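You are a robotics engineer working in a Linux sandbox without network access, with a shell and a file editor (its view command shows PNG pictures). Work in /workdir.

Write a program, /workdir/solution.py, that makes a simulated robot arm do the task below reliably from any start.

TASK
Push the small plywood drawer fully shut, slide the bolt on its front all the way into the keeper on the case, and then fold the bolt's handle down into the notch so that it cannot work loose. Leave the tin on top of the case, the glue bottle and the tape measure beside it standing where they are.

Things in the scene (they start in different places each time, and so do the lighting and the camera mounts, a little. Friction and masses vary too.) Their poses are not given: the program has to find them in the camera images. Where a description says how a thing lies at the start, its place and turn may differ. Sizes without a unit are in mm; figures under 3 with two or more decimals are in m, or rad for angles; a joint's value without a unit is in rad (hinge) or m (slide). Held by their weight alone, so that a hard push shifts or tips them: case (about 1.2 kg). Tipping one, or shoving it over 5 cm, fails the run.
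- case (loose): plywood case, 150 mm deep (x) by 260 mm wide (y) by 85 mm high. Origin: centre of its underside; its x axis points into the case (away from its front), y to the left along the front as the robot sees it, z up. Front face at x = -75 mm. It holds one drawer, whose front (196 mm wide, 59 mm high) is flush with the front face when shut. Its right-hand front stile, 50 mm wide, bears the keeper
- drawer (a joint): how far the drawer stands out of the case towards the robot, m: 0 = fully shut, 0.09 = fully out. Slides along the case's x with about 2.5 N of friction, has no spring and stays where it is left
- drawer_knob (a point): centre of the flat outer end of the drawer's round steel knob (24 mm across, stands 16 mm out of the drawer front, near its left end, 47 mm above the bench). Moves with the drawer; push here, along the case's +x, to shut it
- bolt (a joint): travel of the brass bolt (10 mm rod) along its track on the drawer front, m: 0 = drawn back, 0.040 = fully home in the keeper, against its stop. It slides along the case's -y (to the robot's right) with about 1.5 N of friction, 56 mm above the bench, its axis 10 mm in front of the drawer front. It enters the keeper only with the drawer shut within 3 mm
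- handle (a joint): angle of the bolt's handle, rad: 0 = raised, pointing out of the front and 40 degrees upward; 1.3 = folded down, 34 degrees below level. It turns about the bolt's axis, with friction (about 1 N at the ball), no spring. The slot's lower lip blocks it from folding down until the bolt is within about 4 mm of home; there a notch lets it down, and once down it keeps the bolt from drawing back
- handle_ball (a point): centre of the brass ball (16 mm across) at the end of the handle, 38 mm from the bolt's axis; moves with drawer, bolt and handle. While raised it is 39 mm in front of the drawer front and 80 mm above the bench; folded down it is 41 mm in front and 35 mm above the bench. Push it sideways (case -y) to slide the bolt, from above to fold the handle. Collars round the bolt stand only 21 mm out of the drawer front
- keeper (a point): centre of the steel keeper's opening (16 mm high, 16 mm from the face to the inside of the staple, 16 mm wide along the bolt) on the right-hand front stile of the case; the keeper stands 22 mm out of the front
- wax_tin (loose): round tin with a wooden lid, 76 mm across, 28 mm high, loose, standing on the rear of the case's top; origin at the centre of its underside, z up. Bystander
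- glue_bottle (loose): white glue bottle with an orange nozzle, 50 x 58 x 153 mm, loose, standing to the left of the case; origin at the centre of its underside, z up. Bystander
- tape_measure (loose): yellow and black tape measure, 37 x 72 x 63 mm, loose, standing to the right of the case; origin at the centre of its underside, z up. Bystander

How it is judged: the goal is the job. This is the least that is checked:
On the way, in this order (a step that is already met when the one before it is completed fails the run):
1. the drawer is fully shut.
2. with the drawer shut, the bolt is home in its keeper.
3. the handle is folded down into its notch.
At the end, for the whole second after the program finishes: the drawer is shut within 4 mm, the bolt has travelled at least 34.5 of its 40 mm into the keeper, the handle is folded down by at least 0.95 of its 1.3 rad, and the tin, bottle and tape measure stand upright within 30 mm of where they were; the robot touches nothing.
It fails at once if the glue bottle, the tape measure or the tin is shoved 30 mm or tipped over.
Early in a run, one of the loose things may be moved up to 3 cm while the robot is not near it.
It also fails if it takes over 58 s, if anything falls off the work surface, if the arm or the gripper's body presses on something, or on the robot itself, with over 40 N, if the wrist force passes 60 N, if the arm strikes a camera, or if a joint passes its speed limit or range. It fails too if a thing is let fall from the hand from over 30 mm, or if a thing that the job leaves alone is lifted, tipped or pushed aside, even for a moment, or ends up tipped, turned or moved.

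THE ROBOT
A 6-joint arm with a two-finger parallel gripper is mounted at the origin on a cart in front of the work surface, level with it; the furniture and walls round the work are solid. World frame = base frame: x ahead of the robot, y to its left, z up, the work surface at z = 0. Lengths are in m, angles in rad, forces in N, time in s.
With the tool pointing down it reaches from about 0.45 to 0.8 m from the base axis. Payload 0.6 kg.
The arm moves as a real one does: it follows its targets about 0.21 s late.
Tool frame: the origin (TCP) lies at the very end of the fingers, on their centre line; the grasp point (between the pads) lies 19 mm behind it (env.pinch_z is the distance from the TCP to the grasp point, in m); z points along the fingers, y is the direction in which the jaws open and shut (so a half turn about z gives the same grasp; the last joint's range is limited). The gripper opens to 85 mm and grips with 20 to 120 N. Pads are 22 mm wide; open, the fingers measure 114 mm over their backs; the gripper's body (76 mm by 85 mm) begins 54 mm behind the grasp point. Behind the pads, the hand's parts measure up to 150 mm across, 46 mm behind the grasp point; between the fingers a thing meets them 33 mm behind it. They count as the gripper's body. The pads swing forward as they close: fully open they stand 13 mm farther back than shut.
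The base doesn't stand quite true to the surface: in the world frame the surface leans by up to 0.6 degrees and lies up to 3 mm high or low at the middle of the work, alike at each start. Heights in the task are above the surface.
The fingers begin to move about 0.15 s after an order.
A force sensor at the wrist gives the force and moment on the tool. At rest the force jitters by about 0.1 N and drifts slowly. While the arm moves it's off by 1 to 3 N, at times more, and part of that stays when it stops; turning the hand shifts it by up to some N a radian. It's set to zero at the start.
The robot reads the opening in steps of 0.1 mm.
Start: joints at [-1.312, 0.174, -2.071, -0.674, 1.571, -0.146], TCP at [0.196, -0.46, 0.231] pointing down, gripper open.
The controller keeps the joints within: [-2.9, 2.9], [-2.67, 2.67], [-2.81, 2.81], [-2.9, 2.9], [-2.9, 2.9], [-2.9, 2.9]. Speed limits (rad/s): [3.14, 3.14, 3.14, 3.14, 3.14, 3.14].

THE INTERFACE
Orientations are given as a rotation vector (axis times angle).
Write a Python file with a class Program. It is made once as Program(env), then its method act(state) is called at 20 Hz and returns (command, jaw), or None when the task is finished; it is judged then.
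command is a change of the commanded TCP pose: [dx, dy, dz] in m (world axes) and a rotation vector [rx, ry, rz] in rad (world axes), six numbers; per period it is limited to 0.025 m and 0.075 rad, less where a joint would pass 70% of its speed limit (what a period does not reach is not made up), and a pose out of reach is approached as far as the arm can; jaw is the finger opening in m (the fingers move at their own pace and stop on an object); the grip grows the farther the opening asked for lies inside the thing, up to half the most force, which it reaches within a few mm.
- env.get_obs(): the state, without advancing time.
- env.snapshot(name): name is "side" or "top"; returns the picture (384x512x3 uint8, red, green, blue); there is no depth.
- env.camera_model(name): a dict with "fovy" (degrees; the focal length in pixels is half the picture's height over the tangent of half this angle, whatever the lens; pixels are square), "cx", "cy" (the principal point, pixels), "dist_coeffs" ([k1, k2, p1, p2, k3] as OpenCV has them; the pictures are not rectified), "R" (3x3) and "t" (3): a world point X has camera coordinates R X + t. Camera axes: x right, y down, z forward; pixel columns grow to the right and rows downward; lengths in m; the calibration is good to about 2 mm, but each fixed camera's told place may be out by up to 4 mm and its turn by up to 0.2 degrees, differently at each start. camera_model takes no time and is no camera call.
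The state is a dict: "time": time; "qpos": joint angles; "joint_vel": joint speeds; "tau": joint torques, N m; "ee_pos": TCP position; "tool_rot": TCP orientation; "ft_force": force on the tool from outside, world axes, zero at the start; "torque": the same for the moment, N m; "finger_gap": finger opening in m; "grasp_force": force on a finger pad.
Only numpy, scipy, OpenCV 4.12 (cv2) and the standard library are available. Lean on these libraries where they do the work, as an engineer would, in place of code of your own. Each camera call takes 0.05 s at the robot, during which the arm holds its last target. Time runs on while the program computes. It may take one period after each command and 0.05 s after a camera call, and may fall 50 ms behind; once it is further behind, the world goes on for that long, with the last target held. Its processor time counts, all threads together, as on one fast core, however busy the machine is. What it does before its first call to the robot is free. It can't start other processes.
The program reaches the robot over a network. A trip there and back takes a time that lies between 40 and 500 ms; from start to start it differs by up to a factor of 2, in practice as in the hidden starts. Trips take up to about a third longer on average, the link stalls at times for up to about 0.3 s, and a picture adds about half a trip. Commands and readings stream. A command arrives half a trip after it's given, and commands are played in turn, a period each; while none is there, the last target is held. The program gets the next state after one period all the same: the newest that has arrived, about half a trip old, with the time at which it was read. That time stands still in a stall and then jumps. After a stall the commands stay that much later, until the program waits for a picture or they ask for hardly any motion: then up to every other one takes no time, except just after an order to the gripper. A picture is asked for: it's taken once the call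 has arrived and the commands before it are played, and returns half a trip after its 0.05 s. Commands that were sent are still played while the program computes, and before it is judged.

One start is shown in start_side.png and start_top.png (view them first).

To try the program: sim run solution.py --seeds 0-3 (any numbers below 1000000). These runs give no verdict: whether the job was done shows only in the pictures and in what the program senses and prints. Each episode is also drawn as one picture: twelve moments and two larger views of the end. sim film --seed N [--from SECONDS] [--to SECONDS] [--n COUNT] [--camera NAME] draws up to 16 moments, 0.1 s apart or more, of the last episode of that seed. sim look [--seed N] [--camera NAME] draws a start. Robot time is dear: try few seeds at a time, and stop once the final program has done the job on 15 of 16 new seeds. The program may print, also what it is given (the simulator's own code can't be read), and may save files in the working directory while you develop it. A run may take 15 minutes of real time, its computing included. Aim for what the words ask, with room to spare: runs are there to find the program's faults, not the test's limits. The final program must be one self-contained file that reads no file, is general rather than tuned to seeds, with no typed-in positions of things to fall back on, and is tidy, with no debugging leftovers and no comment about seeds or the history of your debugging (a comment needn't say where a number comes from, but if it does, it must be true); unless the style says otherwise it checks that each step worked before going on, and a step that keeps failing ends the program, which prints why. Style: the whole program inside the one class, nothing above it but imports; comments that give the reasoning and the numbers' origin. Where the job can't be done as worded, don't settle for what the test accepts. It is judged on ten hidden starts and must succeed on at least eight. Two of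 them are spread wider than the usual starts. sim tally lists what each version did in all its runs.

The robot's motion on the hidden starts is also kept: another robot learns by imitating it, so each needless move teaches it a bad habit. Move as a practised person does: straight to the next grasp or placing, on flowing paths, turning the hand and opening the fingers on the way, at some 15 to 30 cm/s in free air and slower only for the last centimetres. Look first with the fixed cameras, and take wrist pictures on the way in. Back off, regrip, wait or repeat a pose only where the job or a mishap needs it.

View /workdir/start_side.png

View /workdir/start_top.png

```bash
cd /workdir; ls -la; sim --help; sim run --help; sim look --help; sim film --help; nproc; python3 -c "import scipy,cv2,numpy;print(scipy.__version__,cv2.__version__,numpy.__version__)"; pip list 2>/dev/null
```

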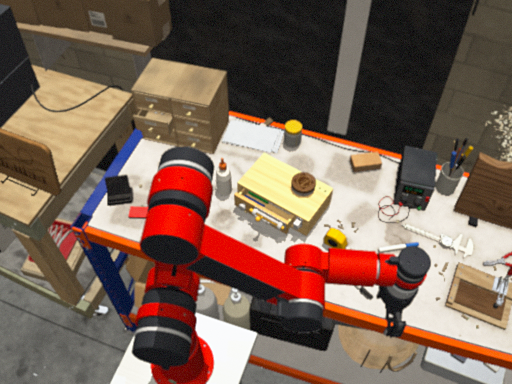

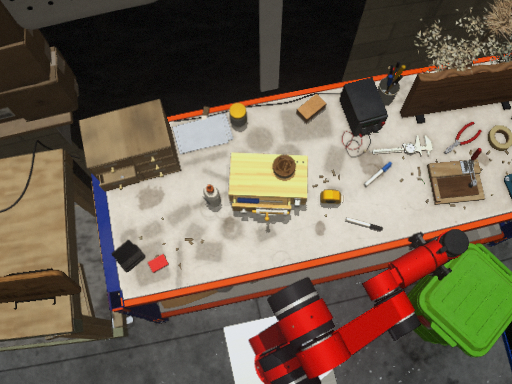

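```text
total 696
drwxr-xr-x  3 agent agent   4096 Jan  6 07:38 .
drwxr-xr-x 23 root  root    4096 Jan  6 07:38 ..
drwxr-xr-x  2 agent agent   4096 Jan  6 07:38 pics
-rw-r--r--  1 agent agent 368476 Jan  1  1970 start_side.png
-rw-r--r--  1 agent agent 328437 Jan  1  1970 start_top.png
usage: sim [-h] {run,look,film,tally} ...

positional arguments:
  {run,look,film,tally}

options:
  -h, --help            show this help message and exit
usage: sim run [-h] [--seeds SEEDS] [--film] program

positional arguments:
  program

options:
  -h, --help     show this help message and exit
  --seeds SEEDS
  --film
usage: sim look [-h] [--seed SEED] [--camera CAMERA]

options:
  -h, --help       show this help message and exit
  --seed SEED
  --camera CAMERA
usage: sim film [-h] [--seed SEED] [--from START] [--to STOP] [--n N]
                [--camera CAMERA]

options:
  -h, --help       show this help message and exit
  --seed SEED
  --from START
  --to STOP
  --n N
  --camera CAMERA
4
1.16.1 4.12.0 2.3.5
```

```bash
cd /workdir; python3 -c "
import cv2,numpy as np
a=cv2.imread('start_side.png')[140:260,205:365];b=cv2.imread('start_top.png')[130:250,190:350]
cv2.imwrite('z.png',np.vstack([cv2.resize(x,None,fx=6,fy=6,interpolation=cv2.INTER_CUBIC) for x in(a,b)]))"; time sim look --seed 1; sim look --seed 2 --camera top; ls pics; sim tally
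```

View /workdir/z.png

```text
picture: /workdir/pics/look_1.png
picture: /workdir/pics/look_2.png
look_1.png
look_2.png
no runs yet

real	0m5.005s
user	0m0.018s
sys	0m0.017s
```

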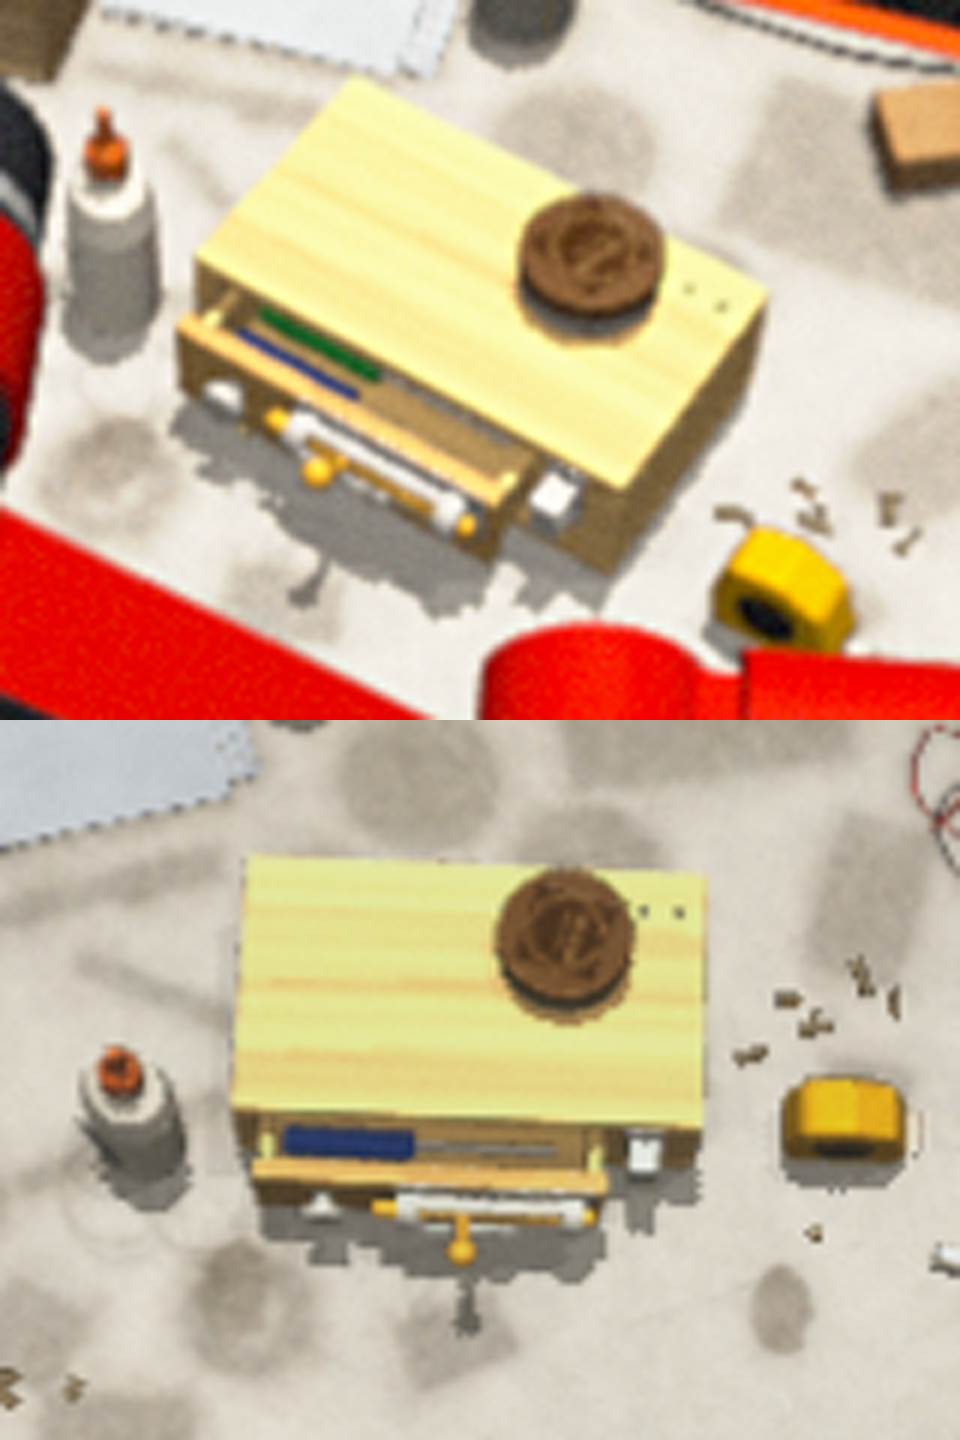

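View /workdir/pics/look_1.png

View /workdir/pics/look_2.png

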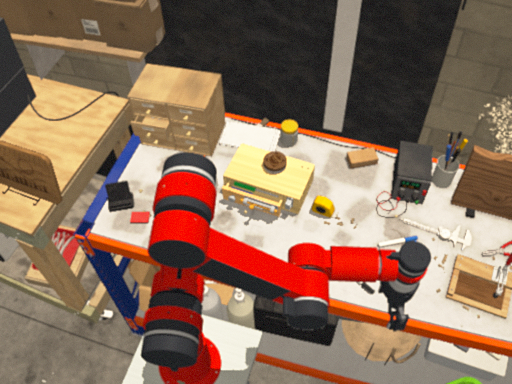

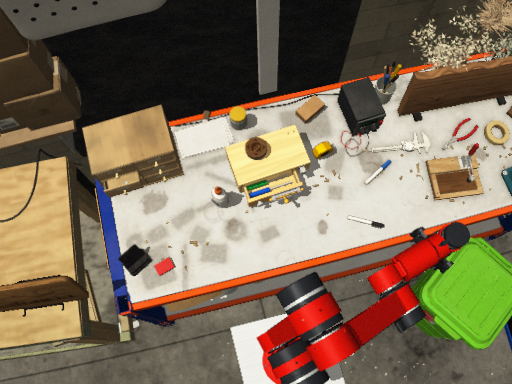

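```bash
cd /workdir; mkdir -p data; cat > cap.py <<'E'
import numpy as np, pickle, os, time
class Program:
    def __init__(s, env):
        s.env=env; s.n=0; s.rec=[]; s.next=0
        s.name='data/cap_%d.pkl'%int(time.time()*1000)
    def act(s, st):
        if st['time']>=s.next:
            r={'t':st['time'],'st':st}
            for c in('top','side'):
                r[c]=s.env.snapshot(c); r[c+'_m']=s.env.camera_model(c); r[c+'_t']=s.env.get_obs()['time']
            s.rec.append(r); s.next+=1.5
            if len(s.rec)==1: print(s.name,r['top_m'],r['side_m'],st,s.env.pinch_z)
            print(r['t'],r['top_t'],r['side_t'])
            if len(s.rec)==5:
                pickle.dump(s.rec,open(s.name,'wb')); return None
        return np.zeros(6),0.085
E
time sim run cap.py --seeds 0-3; ls data pics
```

```text
seed 0: ran (7.77 s)
  peaks (forces smoothed over 0.04 s; joint_speed as a share of its limit): {'wrist_N': 0.43, 'joint_speed': 0.0}
  printed:
    data/cap_1799221160363.pkl {'fovy': 41.48426955402905, 'cx': 254.82317543736406, 'cy': 190.72814083214558, 'dist_coeffs': array([-0.16653527,  0.        ,  0.        ,  0.        ,  0.        ]), 'R': array([[-0.21813491, -0.97588766,  0.00777369],
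           [-0.92814788,  0.2049891 , -0.31067826],
           [ 0.30159356, -0.07498491, -0.95048334]]), 't': array([0.10928086, 0.56668089, 1.58512719])} {'fovy': 41.038421577920815, 'cx': 267.4570731994365, 'cy': 193.6863459461102, 'dist_coeffs': array([-0.17865554,  0.        ,  0.        ,  0.        ,  0.        ]), 'R': array([[ 0.28305463, -0.95908365, -0.00621446],
           [-0.76075073, -0.22056533, -0.61041729],
           [ 0.58407055,  0.17750909, -0.79205563]]), 't': array([-0.20235882,  0.46479902,  1.33400619])} {'time': 0.0, 'qpos': array([-1.31230048,  0.17958016, -2.07995849, -0.66848862,  1.57079724,
           -0.14621068]), 'joint_vel': array([ 2.89030191e-03, -4.98598079e-03,  3.61964416e-03, -5.53873919e-03,
           -2.98561913e-03, -1.10860258e-05]), 'tau': array([ 1.27531404e-02, -2.22980373e+01,  1.58327291e+01, -4.75640122e+00,
            1.51032319e-03,  1.62541755e-03]), 'ee_pos': array([ 0.1950704 , -0.45456557,  0.22339015]), 'tool_rot': array([-2.61046006,  1.7233606 ,  0.02362991]), 'ft_force': array([0., 0., 0.]), 'torque': array([-8.74042732e-05, -1.22980605e-03,  7.43922468e-04]), 'grasp_force': 0.0, 'finger_gap': 0.085392} 0.0187
    0.0 0.15 0.3417
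    1.5417 1.7417 1.9333
    3.0333 3.2333 3.4333
    4.5333 4.7333 4.9333
    6.0333 6.225 6.425
seed 1: ran (7.68 s)
  peaks (forces smoothed over 0.04 s; joint_speed as a share of its limit): {'wrist_N': 0.43, 'joint_speed': 0.0}
  printed:
    data/cap_1799221160014.pkl {'fovy': 41.48426955402905, 'cx': 254.82317543736406, 'cy': 190.72814083214558, 'dist_coeffs': array([-0.16653527,  0.        ,  0.        ,  0.        ,  0.        ]), 'R': array([[-0.2758679 , -0.96119353, -0.00197456],
           [-0.91845614,  0.26420668, -0.2943351 ],
           [ 0.28343468, -0.07938406, -0.95570024]]), 't': array([0.11780865, 0.53630202, 1.59144918])} {'fovy': 41.038421577920815, 'cx': 267.4570731994365, 'cy': 193.6863459461102, 'dist_coeffs': array([-0.17865554,  0.        ,  0.        ,  0.        ,  0.        ]), 'R': array([[ 0.28451569, -0.95866828,  0.00243903],
           [-0.77268839, -0.23082462, -0.59133125],
           [ 0.5674535 ,  0.16635841, -0.80642508]]), 't': array([-0.21315602,  0.45978529,  1.35121702])} {'time': 0.0, 'qpos': array([-1.31229535,  0.17958486, -2.07996564, -0.66849372,  1.57079869,
           -0.14619713]), 'joint_vel': array([ 0.00020221, -0.00309107,  0.00419297, -0.0040827 ,  0.00449449,
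            0.00338066]), 'tau': array([ 1.36879670e-02, -2.23036901e+01,  1.58348627e+01, -4.75576102e+00,
            6.27399130e-03,  3.91548696e-03]), 'ee_pos': array([ 0.19507251, -0.45456245,  0.22338585]), 'tool_rot': array([-2.61044821,  1.72336861,  0.02363643]), 'ft_force': array([0., 0., 0.]), 'torque': array([0.01425415, 0.00950222, 0.00537112]), 'grasp_force': 0.0, 'finger_gap': 0.085392} 0.0187
    0.0 0.125 0.2917
    1.5417 1.7083 1.875
    3.025 3.1917 3.35
    4.5 4.6667 4.825
    6.025 6.1917 6.35
seed 2: ran (7.67 s)
  peaks (forces smoothed over 0.04 s; joint_speed as a share of its limit): {'wrist_N': 0.43, 'joint_speed': 0.0}
  printed:
    data/cap_1799221160087.pkl {'fovy': 41.48426955402905, 'cx': 254.82317543736406, 'cy': 190.72814083214558, 'dist_coeffs': array([-0.16653527,  0.        ,  0.        ,  0.        ,  0.        ]), 'R': array([[-0.24530053, -0.96943632, -0.00456803],
           [-0.92305462,  0.23499939, -0.30454138],
           [ 0.29630696, -0.07048762, -0.95248815]]), 't': array([0.11081712, 0.55186676, 1.61375582])} {'fovy': 41.038421577920815, 'cx': 267.4570731994365, 'cy': 193.6863459461102, 'dist_coeffs': array([-0.17865554,  0.        ,  0.        ,  0.        ,  0.        ]), 'R': array([[ 0.30972101, -0.95079981, -0.00725421],
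           [-0.75281611, -0.2405536 , -0.61270047],
           [ 0.58081046,  0.19522729, -0.79028192]]), 't': array([-0.19602367,  0.49143141,  1.337719  ])} {'time': 0.0, 'qpos': array([-1.31228846,  0.17958503, -2.07996234, -0.6684891 ,  1.57079312,
           -0.14619302]), 'joint_vel': array([-0.00028253, -0.00551804,  0.00998431, -0.00251841,  0.00261097,
           -0.00286936]), 'tau': array([ 1.27686268e-02, -2.23074901e+01,  1.58325606e+01, -4.75648716e+00,
            1.90148424e-03, -3.20419318e-03]), 'ee_pos': array([ 0.19507446, -0.4545617 ,  0.22338622]), 'tool_rot': array([-2.61045332,  1.72336665,  0.02364412]), 'ft_force': array([0., 0., 0.]), 'torque': array([-0.00021882,  0.00207082,  0.00156159]), 'grasp_force': 0.0, 'finger_gap': 0.085392} 0.0187
    0.0 0.125 0.275
    1.525 1.6833 1.8417
    3.0417 3.2083 3.3583
    4.5083 4.6667 4.825
    6.025 6.1917 6.3417
seed 3: ran (7.75 s)
  peaks (forces smoothed over 0.04 s; joint_speed as a share of its limit): {'wrist_N': 0.43, 'joint_speed': 0.0}
  printed:
    data/cap_1799221160430.pkl {'fovy': 41.48426955402905, 'cx': 254.82317543736406, 'cy': 190.72814083214558, 'dist_coeffs': array([-0.16653527,  0.        ,  0.        ,  0.        ,  0.        ]), 'R': array([[-0.22302127, -0.97480239,  0.00466992],
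           [-0.93116522,  0.21161535, -0.29690112],
           [ 0.28843169, -0.07056373, -0.95489681]]), 't': array([0.09716049, 0.55463843, 1.60942591])} {'fovy': 41.038421577920815, 'cx': 267.4570731994365, 'cy': 193.6863459461102, 'dist_coeffs': array([-0.17865554,  0.        ,  0.        ,  0.        ,  0.        ]), 'R': array([[ 0.34260756, -0.93906113,  0.02800459],
           [-0.73811028, -0.28749466, -0.61036058],
           [ 0.58121707,  0.18844367, -0.79162851]]), 't': array([-0.22400821,  0.45813578,  1.34815888])} {'time': 0.0, 'qpos': array([-1.31229343,  0.17958411, -2.07996746, -0.66848968,  1.57080558,
           -0.14619983]), 'joint_vel': array([-0.00092269, -0.0018341 ,  0.00793779, -0.00174463, -0.00051232,
           -0.00195651]), 'tau': array([ 9.16057670e-03, -2.23138743e+01,  1.58315894e+01, -4.75165079e+00,
            3.93573501e-03, -7.17134032e-04]), 'ee_pos': array([ 0.19507451, -0.45456005,  0.22338461]), 'tool_rot': array([-2.61044501,  1.72335795,  0.02363514]), 'ft_force': array([0., 0., 0.]), 'torque': array([-0.0112215 ,  0.0017576 ,  0.00855443]), 'grasp_force': 0.0, 'finger_gap': 0.085392} 0.0187
    0.0 0.1417 0.3417
    1.5333 1.7333 1.925
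    3.025 3.2167 3.425
    4.5167 4.7167 4.9083
    6.0083 6.2 6.4
seed 0 drawn, picture: /workdir/pics/film_4_0.png
seed 1 drawn, picture: /workdir/pics/film_4_1.png
seed 2 drawn, picture: /workdir/pics/film_4_2.png
seed 3 drawn, picture: /workdir/pics/film_4_3.png
4 run
data:
cap_1799221160014.pkl
cap_1799221160087.pkl
cap_1799221160363.pkl
cap_1799221160430.pkl

pics:
film_4_0.png
film_4_1.png
film_4_2.png
film_4_3.png
look_1.png
look_2.png

real	0m26.443s
user	0m0.041s
sys	0m0.005s
```

```bash
cd /workdir; cd data; mv cap_*0363.pkl s0.pkl; mv cap_*0014.pkl s1.pkl; mv cap_*0087.pkl s2.pkl; mv cap_*0430.pkl s3.pkl; cd ..; python3 -c "
import cv2,numpy as np,pickle
rows=[]
for s in range(4):
    r=pickle.load(open(f'data/s{s}.pkl','rb'))
    rows.append(np.hstack([x['top'][110:250,190:350] for x in r]))
    print([float(np.abs(cv2.blur(x['top'],(3,3)).astype(int)-cv2.blur(r[0]['top'],(3,3))).max()) for x in r])
cv2.imwrite('z.png',cv2.resize(np.vstack(rows),None,fx=2,fy=2,interpolation=cv2.INTER_CUBIC)[...,::-1])"
```

View /workdir/z.png

View /workdir/pics/film_4_0.png

```text
[0.0, 17.0, 10.0, 13.0, 11.0]
[0.0, 19.0, 18.0, 17.0, 18.0]
[0.0, 19.0, 14.0, 14.0, 15.0]
[0.0, 24.0, 24.0, 25.0, 23.0]
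```

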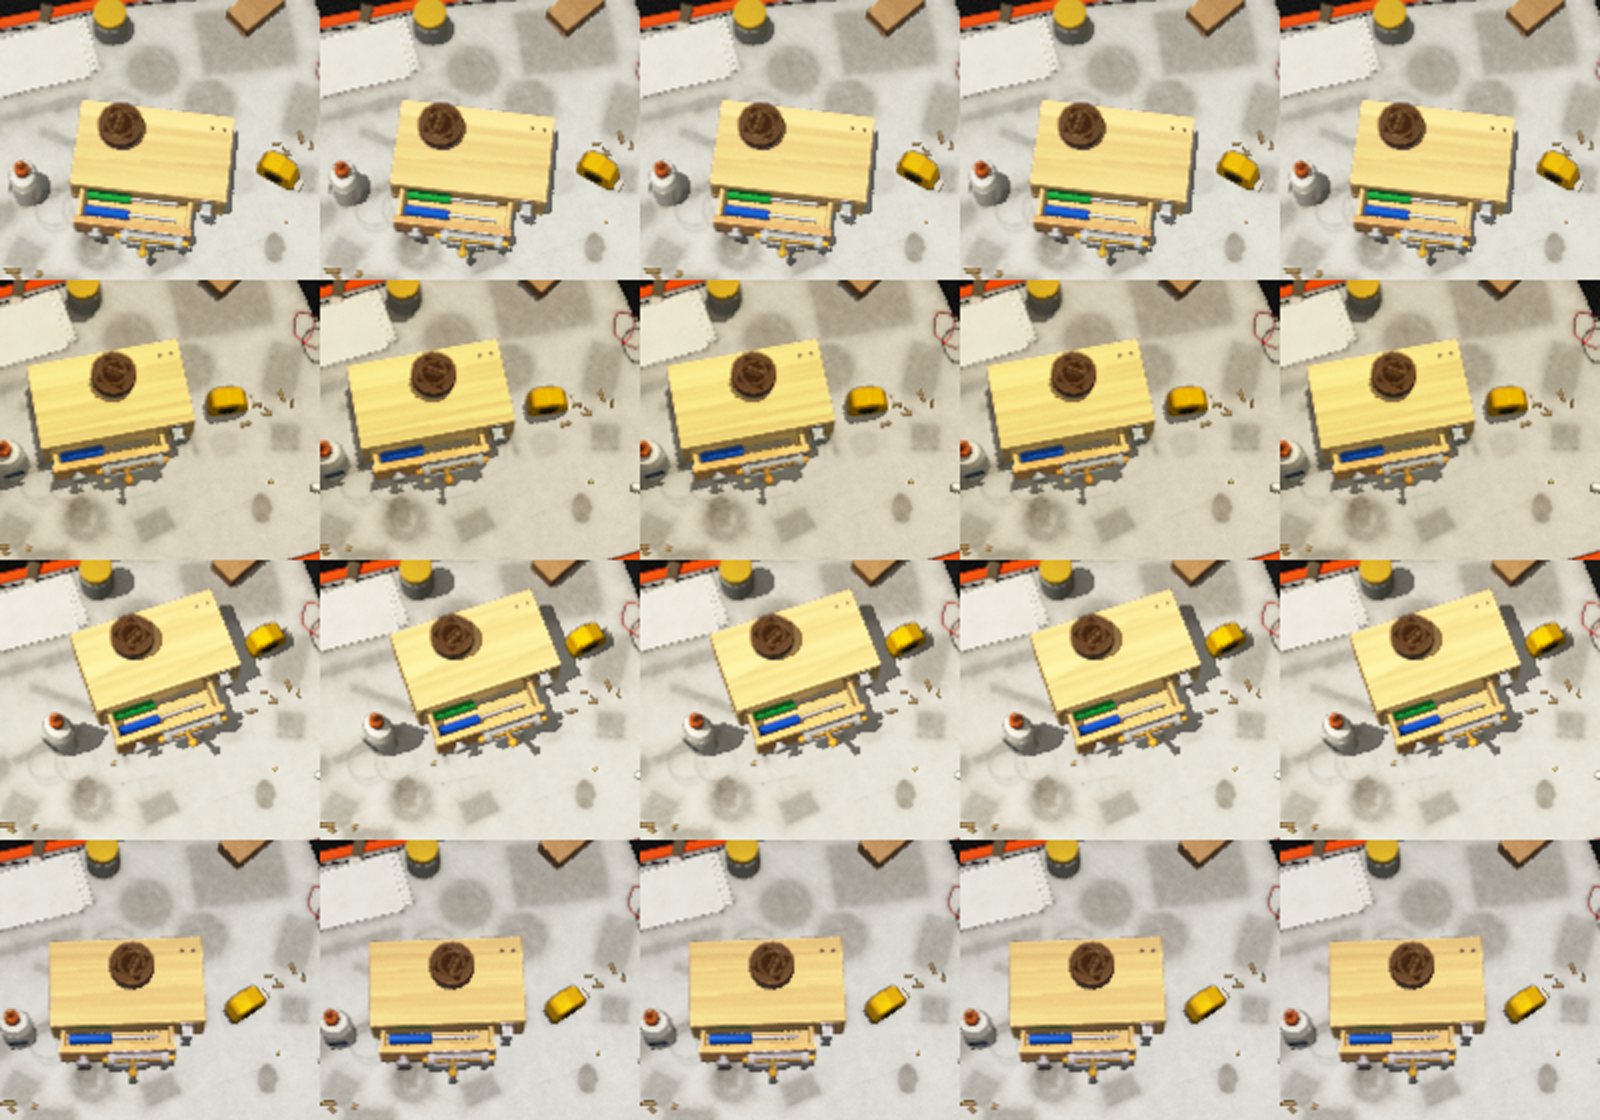

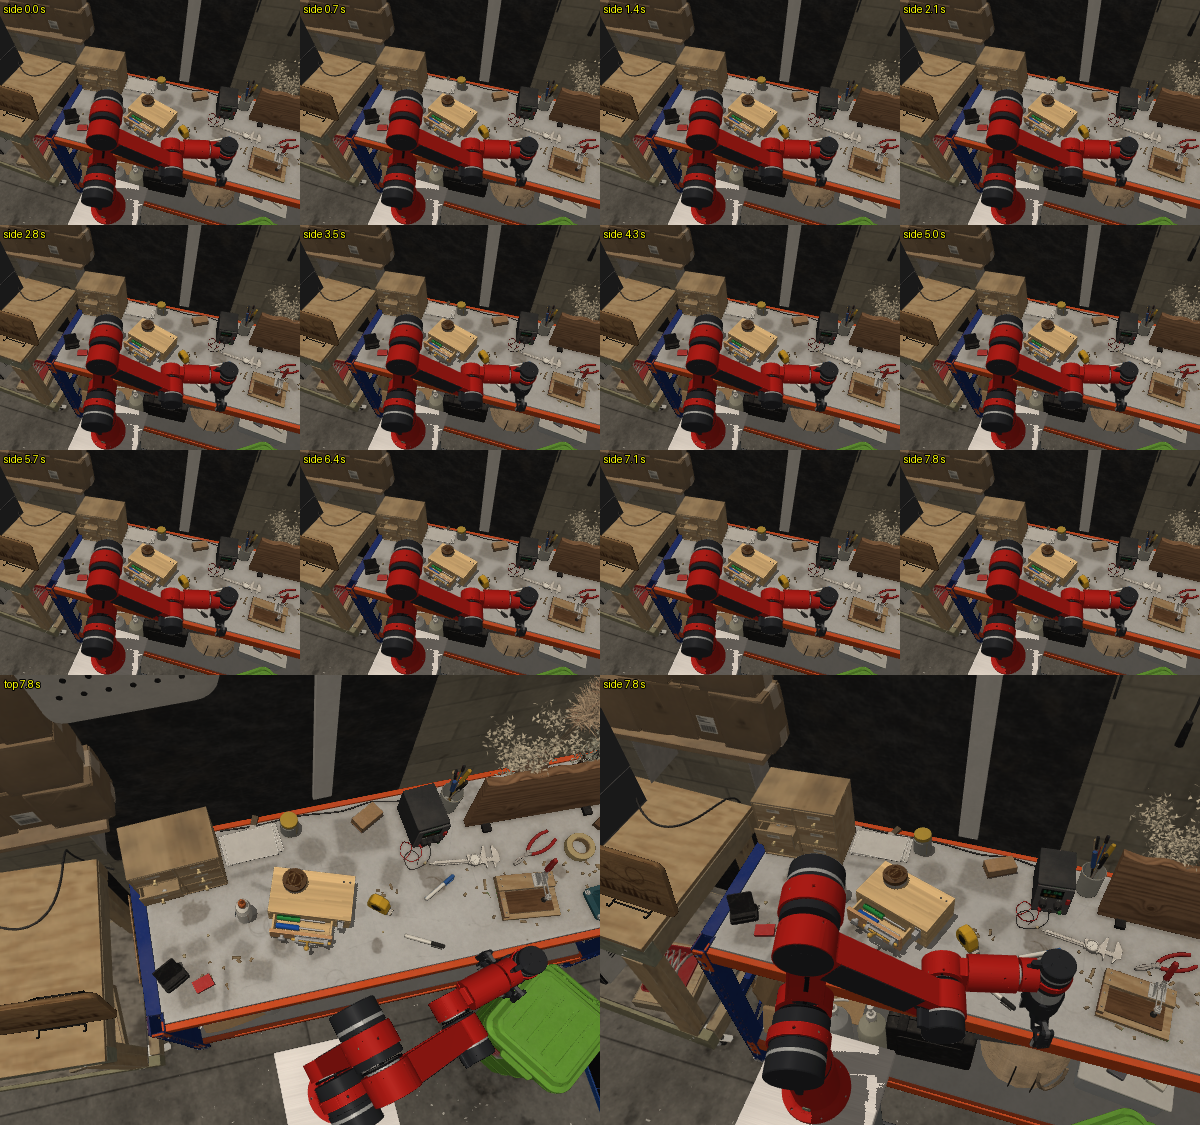

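```bash
cd /workdir; cat > v.py <<'E'
import cv2,numpy as np,pickle,time
from scipy.optimize import least_squares
from scipy.ndimage import map_coordinates
def proj(m,X):
    X=np.asarray(X,float);c=X@m['R'].T+m['t'];u=c[...,:2]/c[...,2:]
    r2=(u**2).sum(-1,keepdims=True);f=192/np.tan(np.radians(m['fovy']/2))
    return u*(1+m['dist_coeffs'][0]*r2)*f+[m['cx'],m['cy']]
def W(p,P):
    c,s=np.cos(p[2]),np.sin(p[2]);P=np.asarray(P,float)
    return P@np.array([[c,s,0],[-s,c,0],[0,0,1]])+[p[0],p[1],0]
def ortho(img,m,p,xs,ys,z,interp=cv2.INTER_LINEAR):
    X,Y=np.meshgrid(xs,ys,indexing='ij');uv=proj(m,W(p,np.stack([X,Y,X*0+z],-1))).astype(np.float32)
    return cv2.remap(img,uv[...,0],uv[...,1],interp)
if __name__=='__main__':
    rows=[]
    for s in range(4):
        r=pickle.load(open(f'data/s{s}.pkl','rb'))[0]
        row=[]
        for c in('top','side'):
            m=r[c+'_m'];print(c,-m['R'].T@m['t'])
            o=ortho(r[c],m,(0,0,0),np.arange(.95,.35,-.002),np.arange(.35,-.35,-.002),.085)
            f=o.astype(float);y=np.minimum(f[...,0],f[...,1])-f[...,2]
            row+=[o,np.repeat(np.clip(y*2,0,255)[...,None],3,2).astype(np.uint8)]
        rows.append(np.hstack(row))
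    cv2.imwrite('z.png',np.vstack(rows)[...,::-1])
E
python3 v.py
```

View /workdir/z.png

```text
top [0.07173748 0.10934305 1.68184291]
side [-0.36827893 -0.32835872  1.33907092]
top [0.07399762 0.09787803 1.67903349]
side [-0.35083584 -0.32300246  1.3620606 ]
top [0.05841959 0.0914916  1.70565578]
side [-0.34629106 -0.32932294  1.3568534 ]
top [0.07391943 0.09090937 1.7010547 ]
side [-0.36867132 -0.33269783  1.35314229]
```

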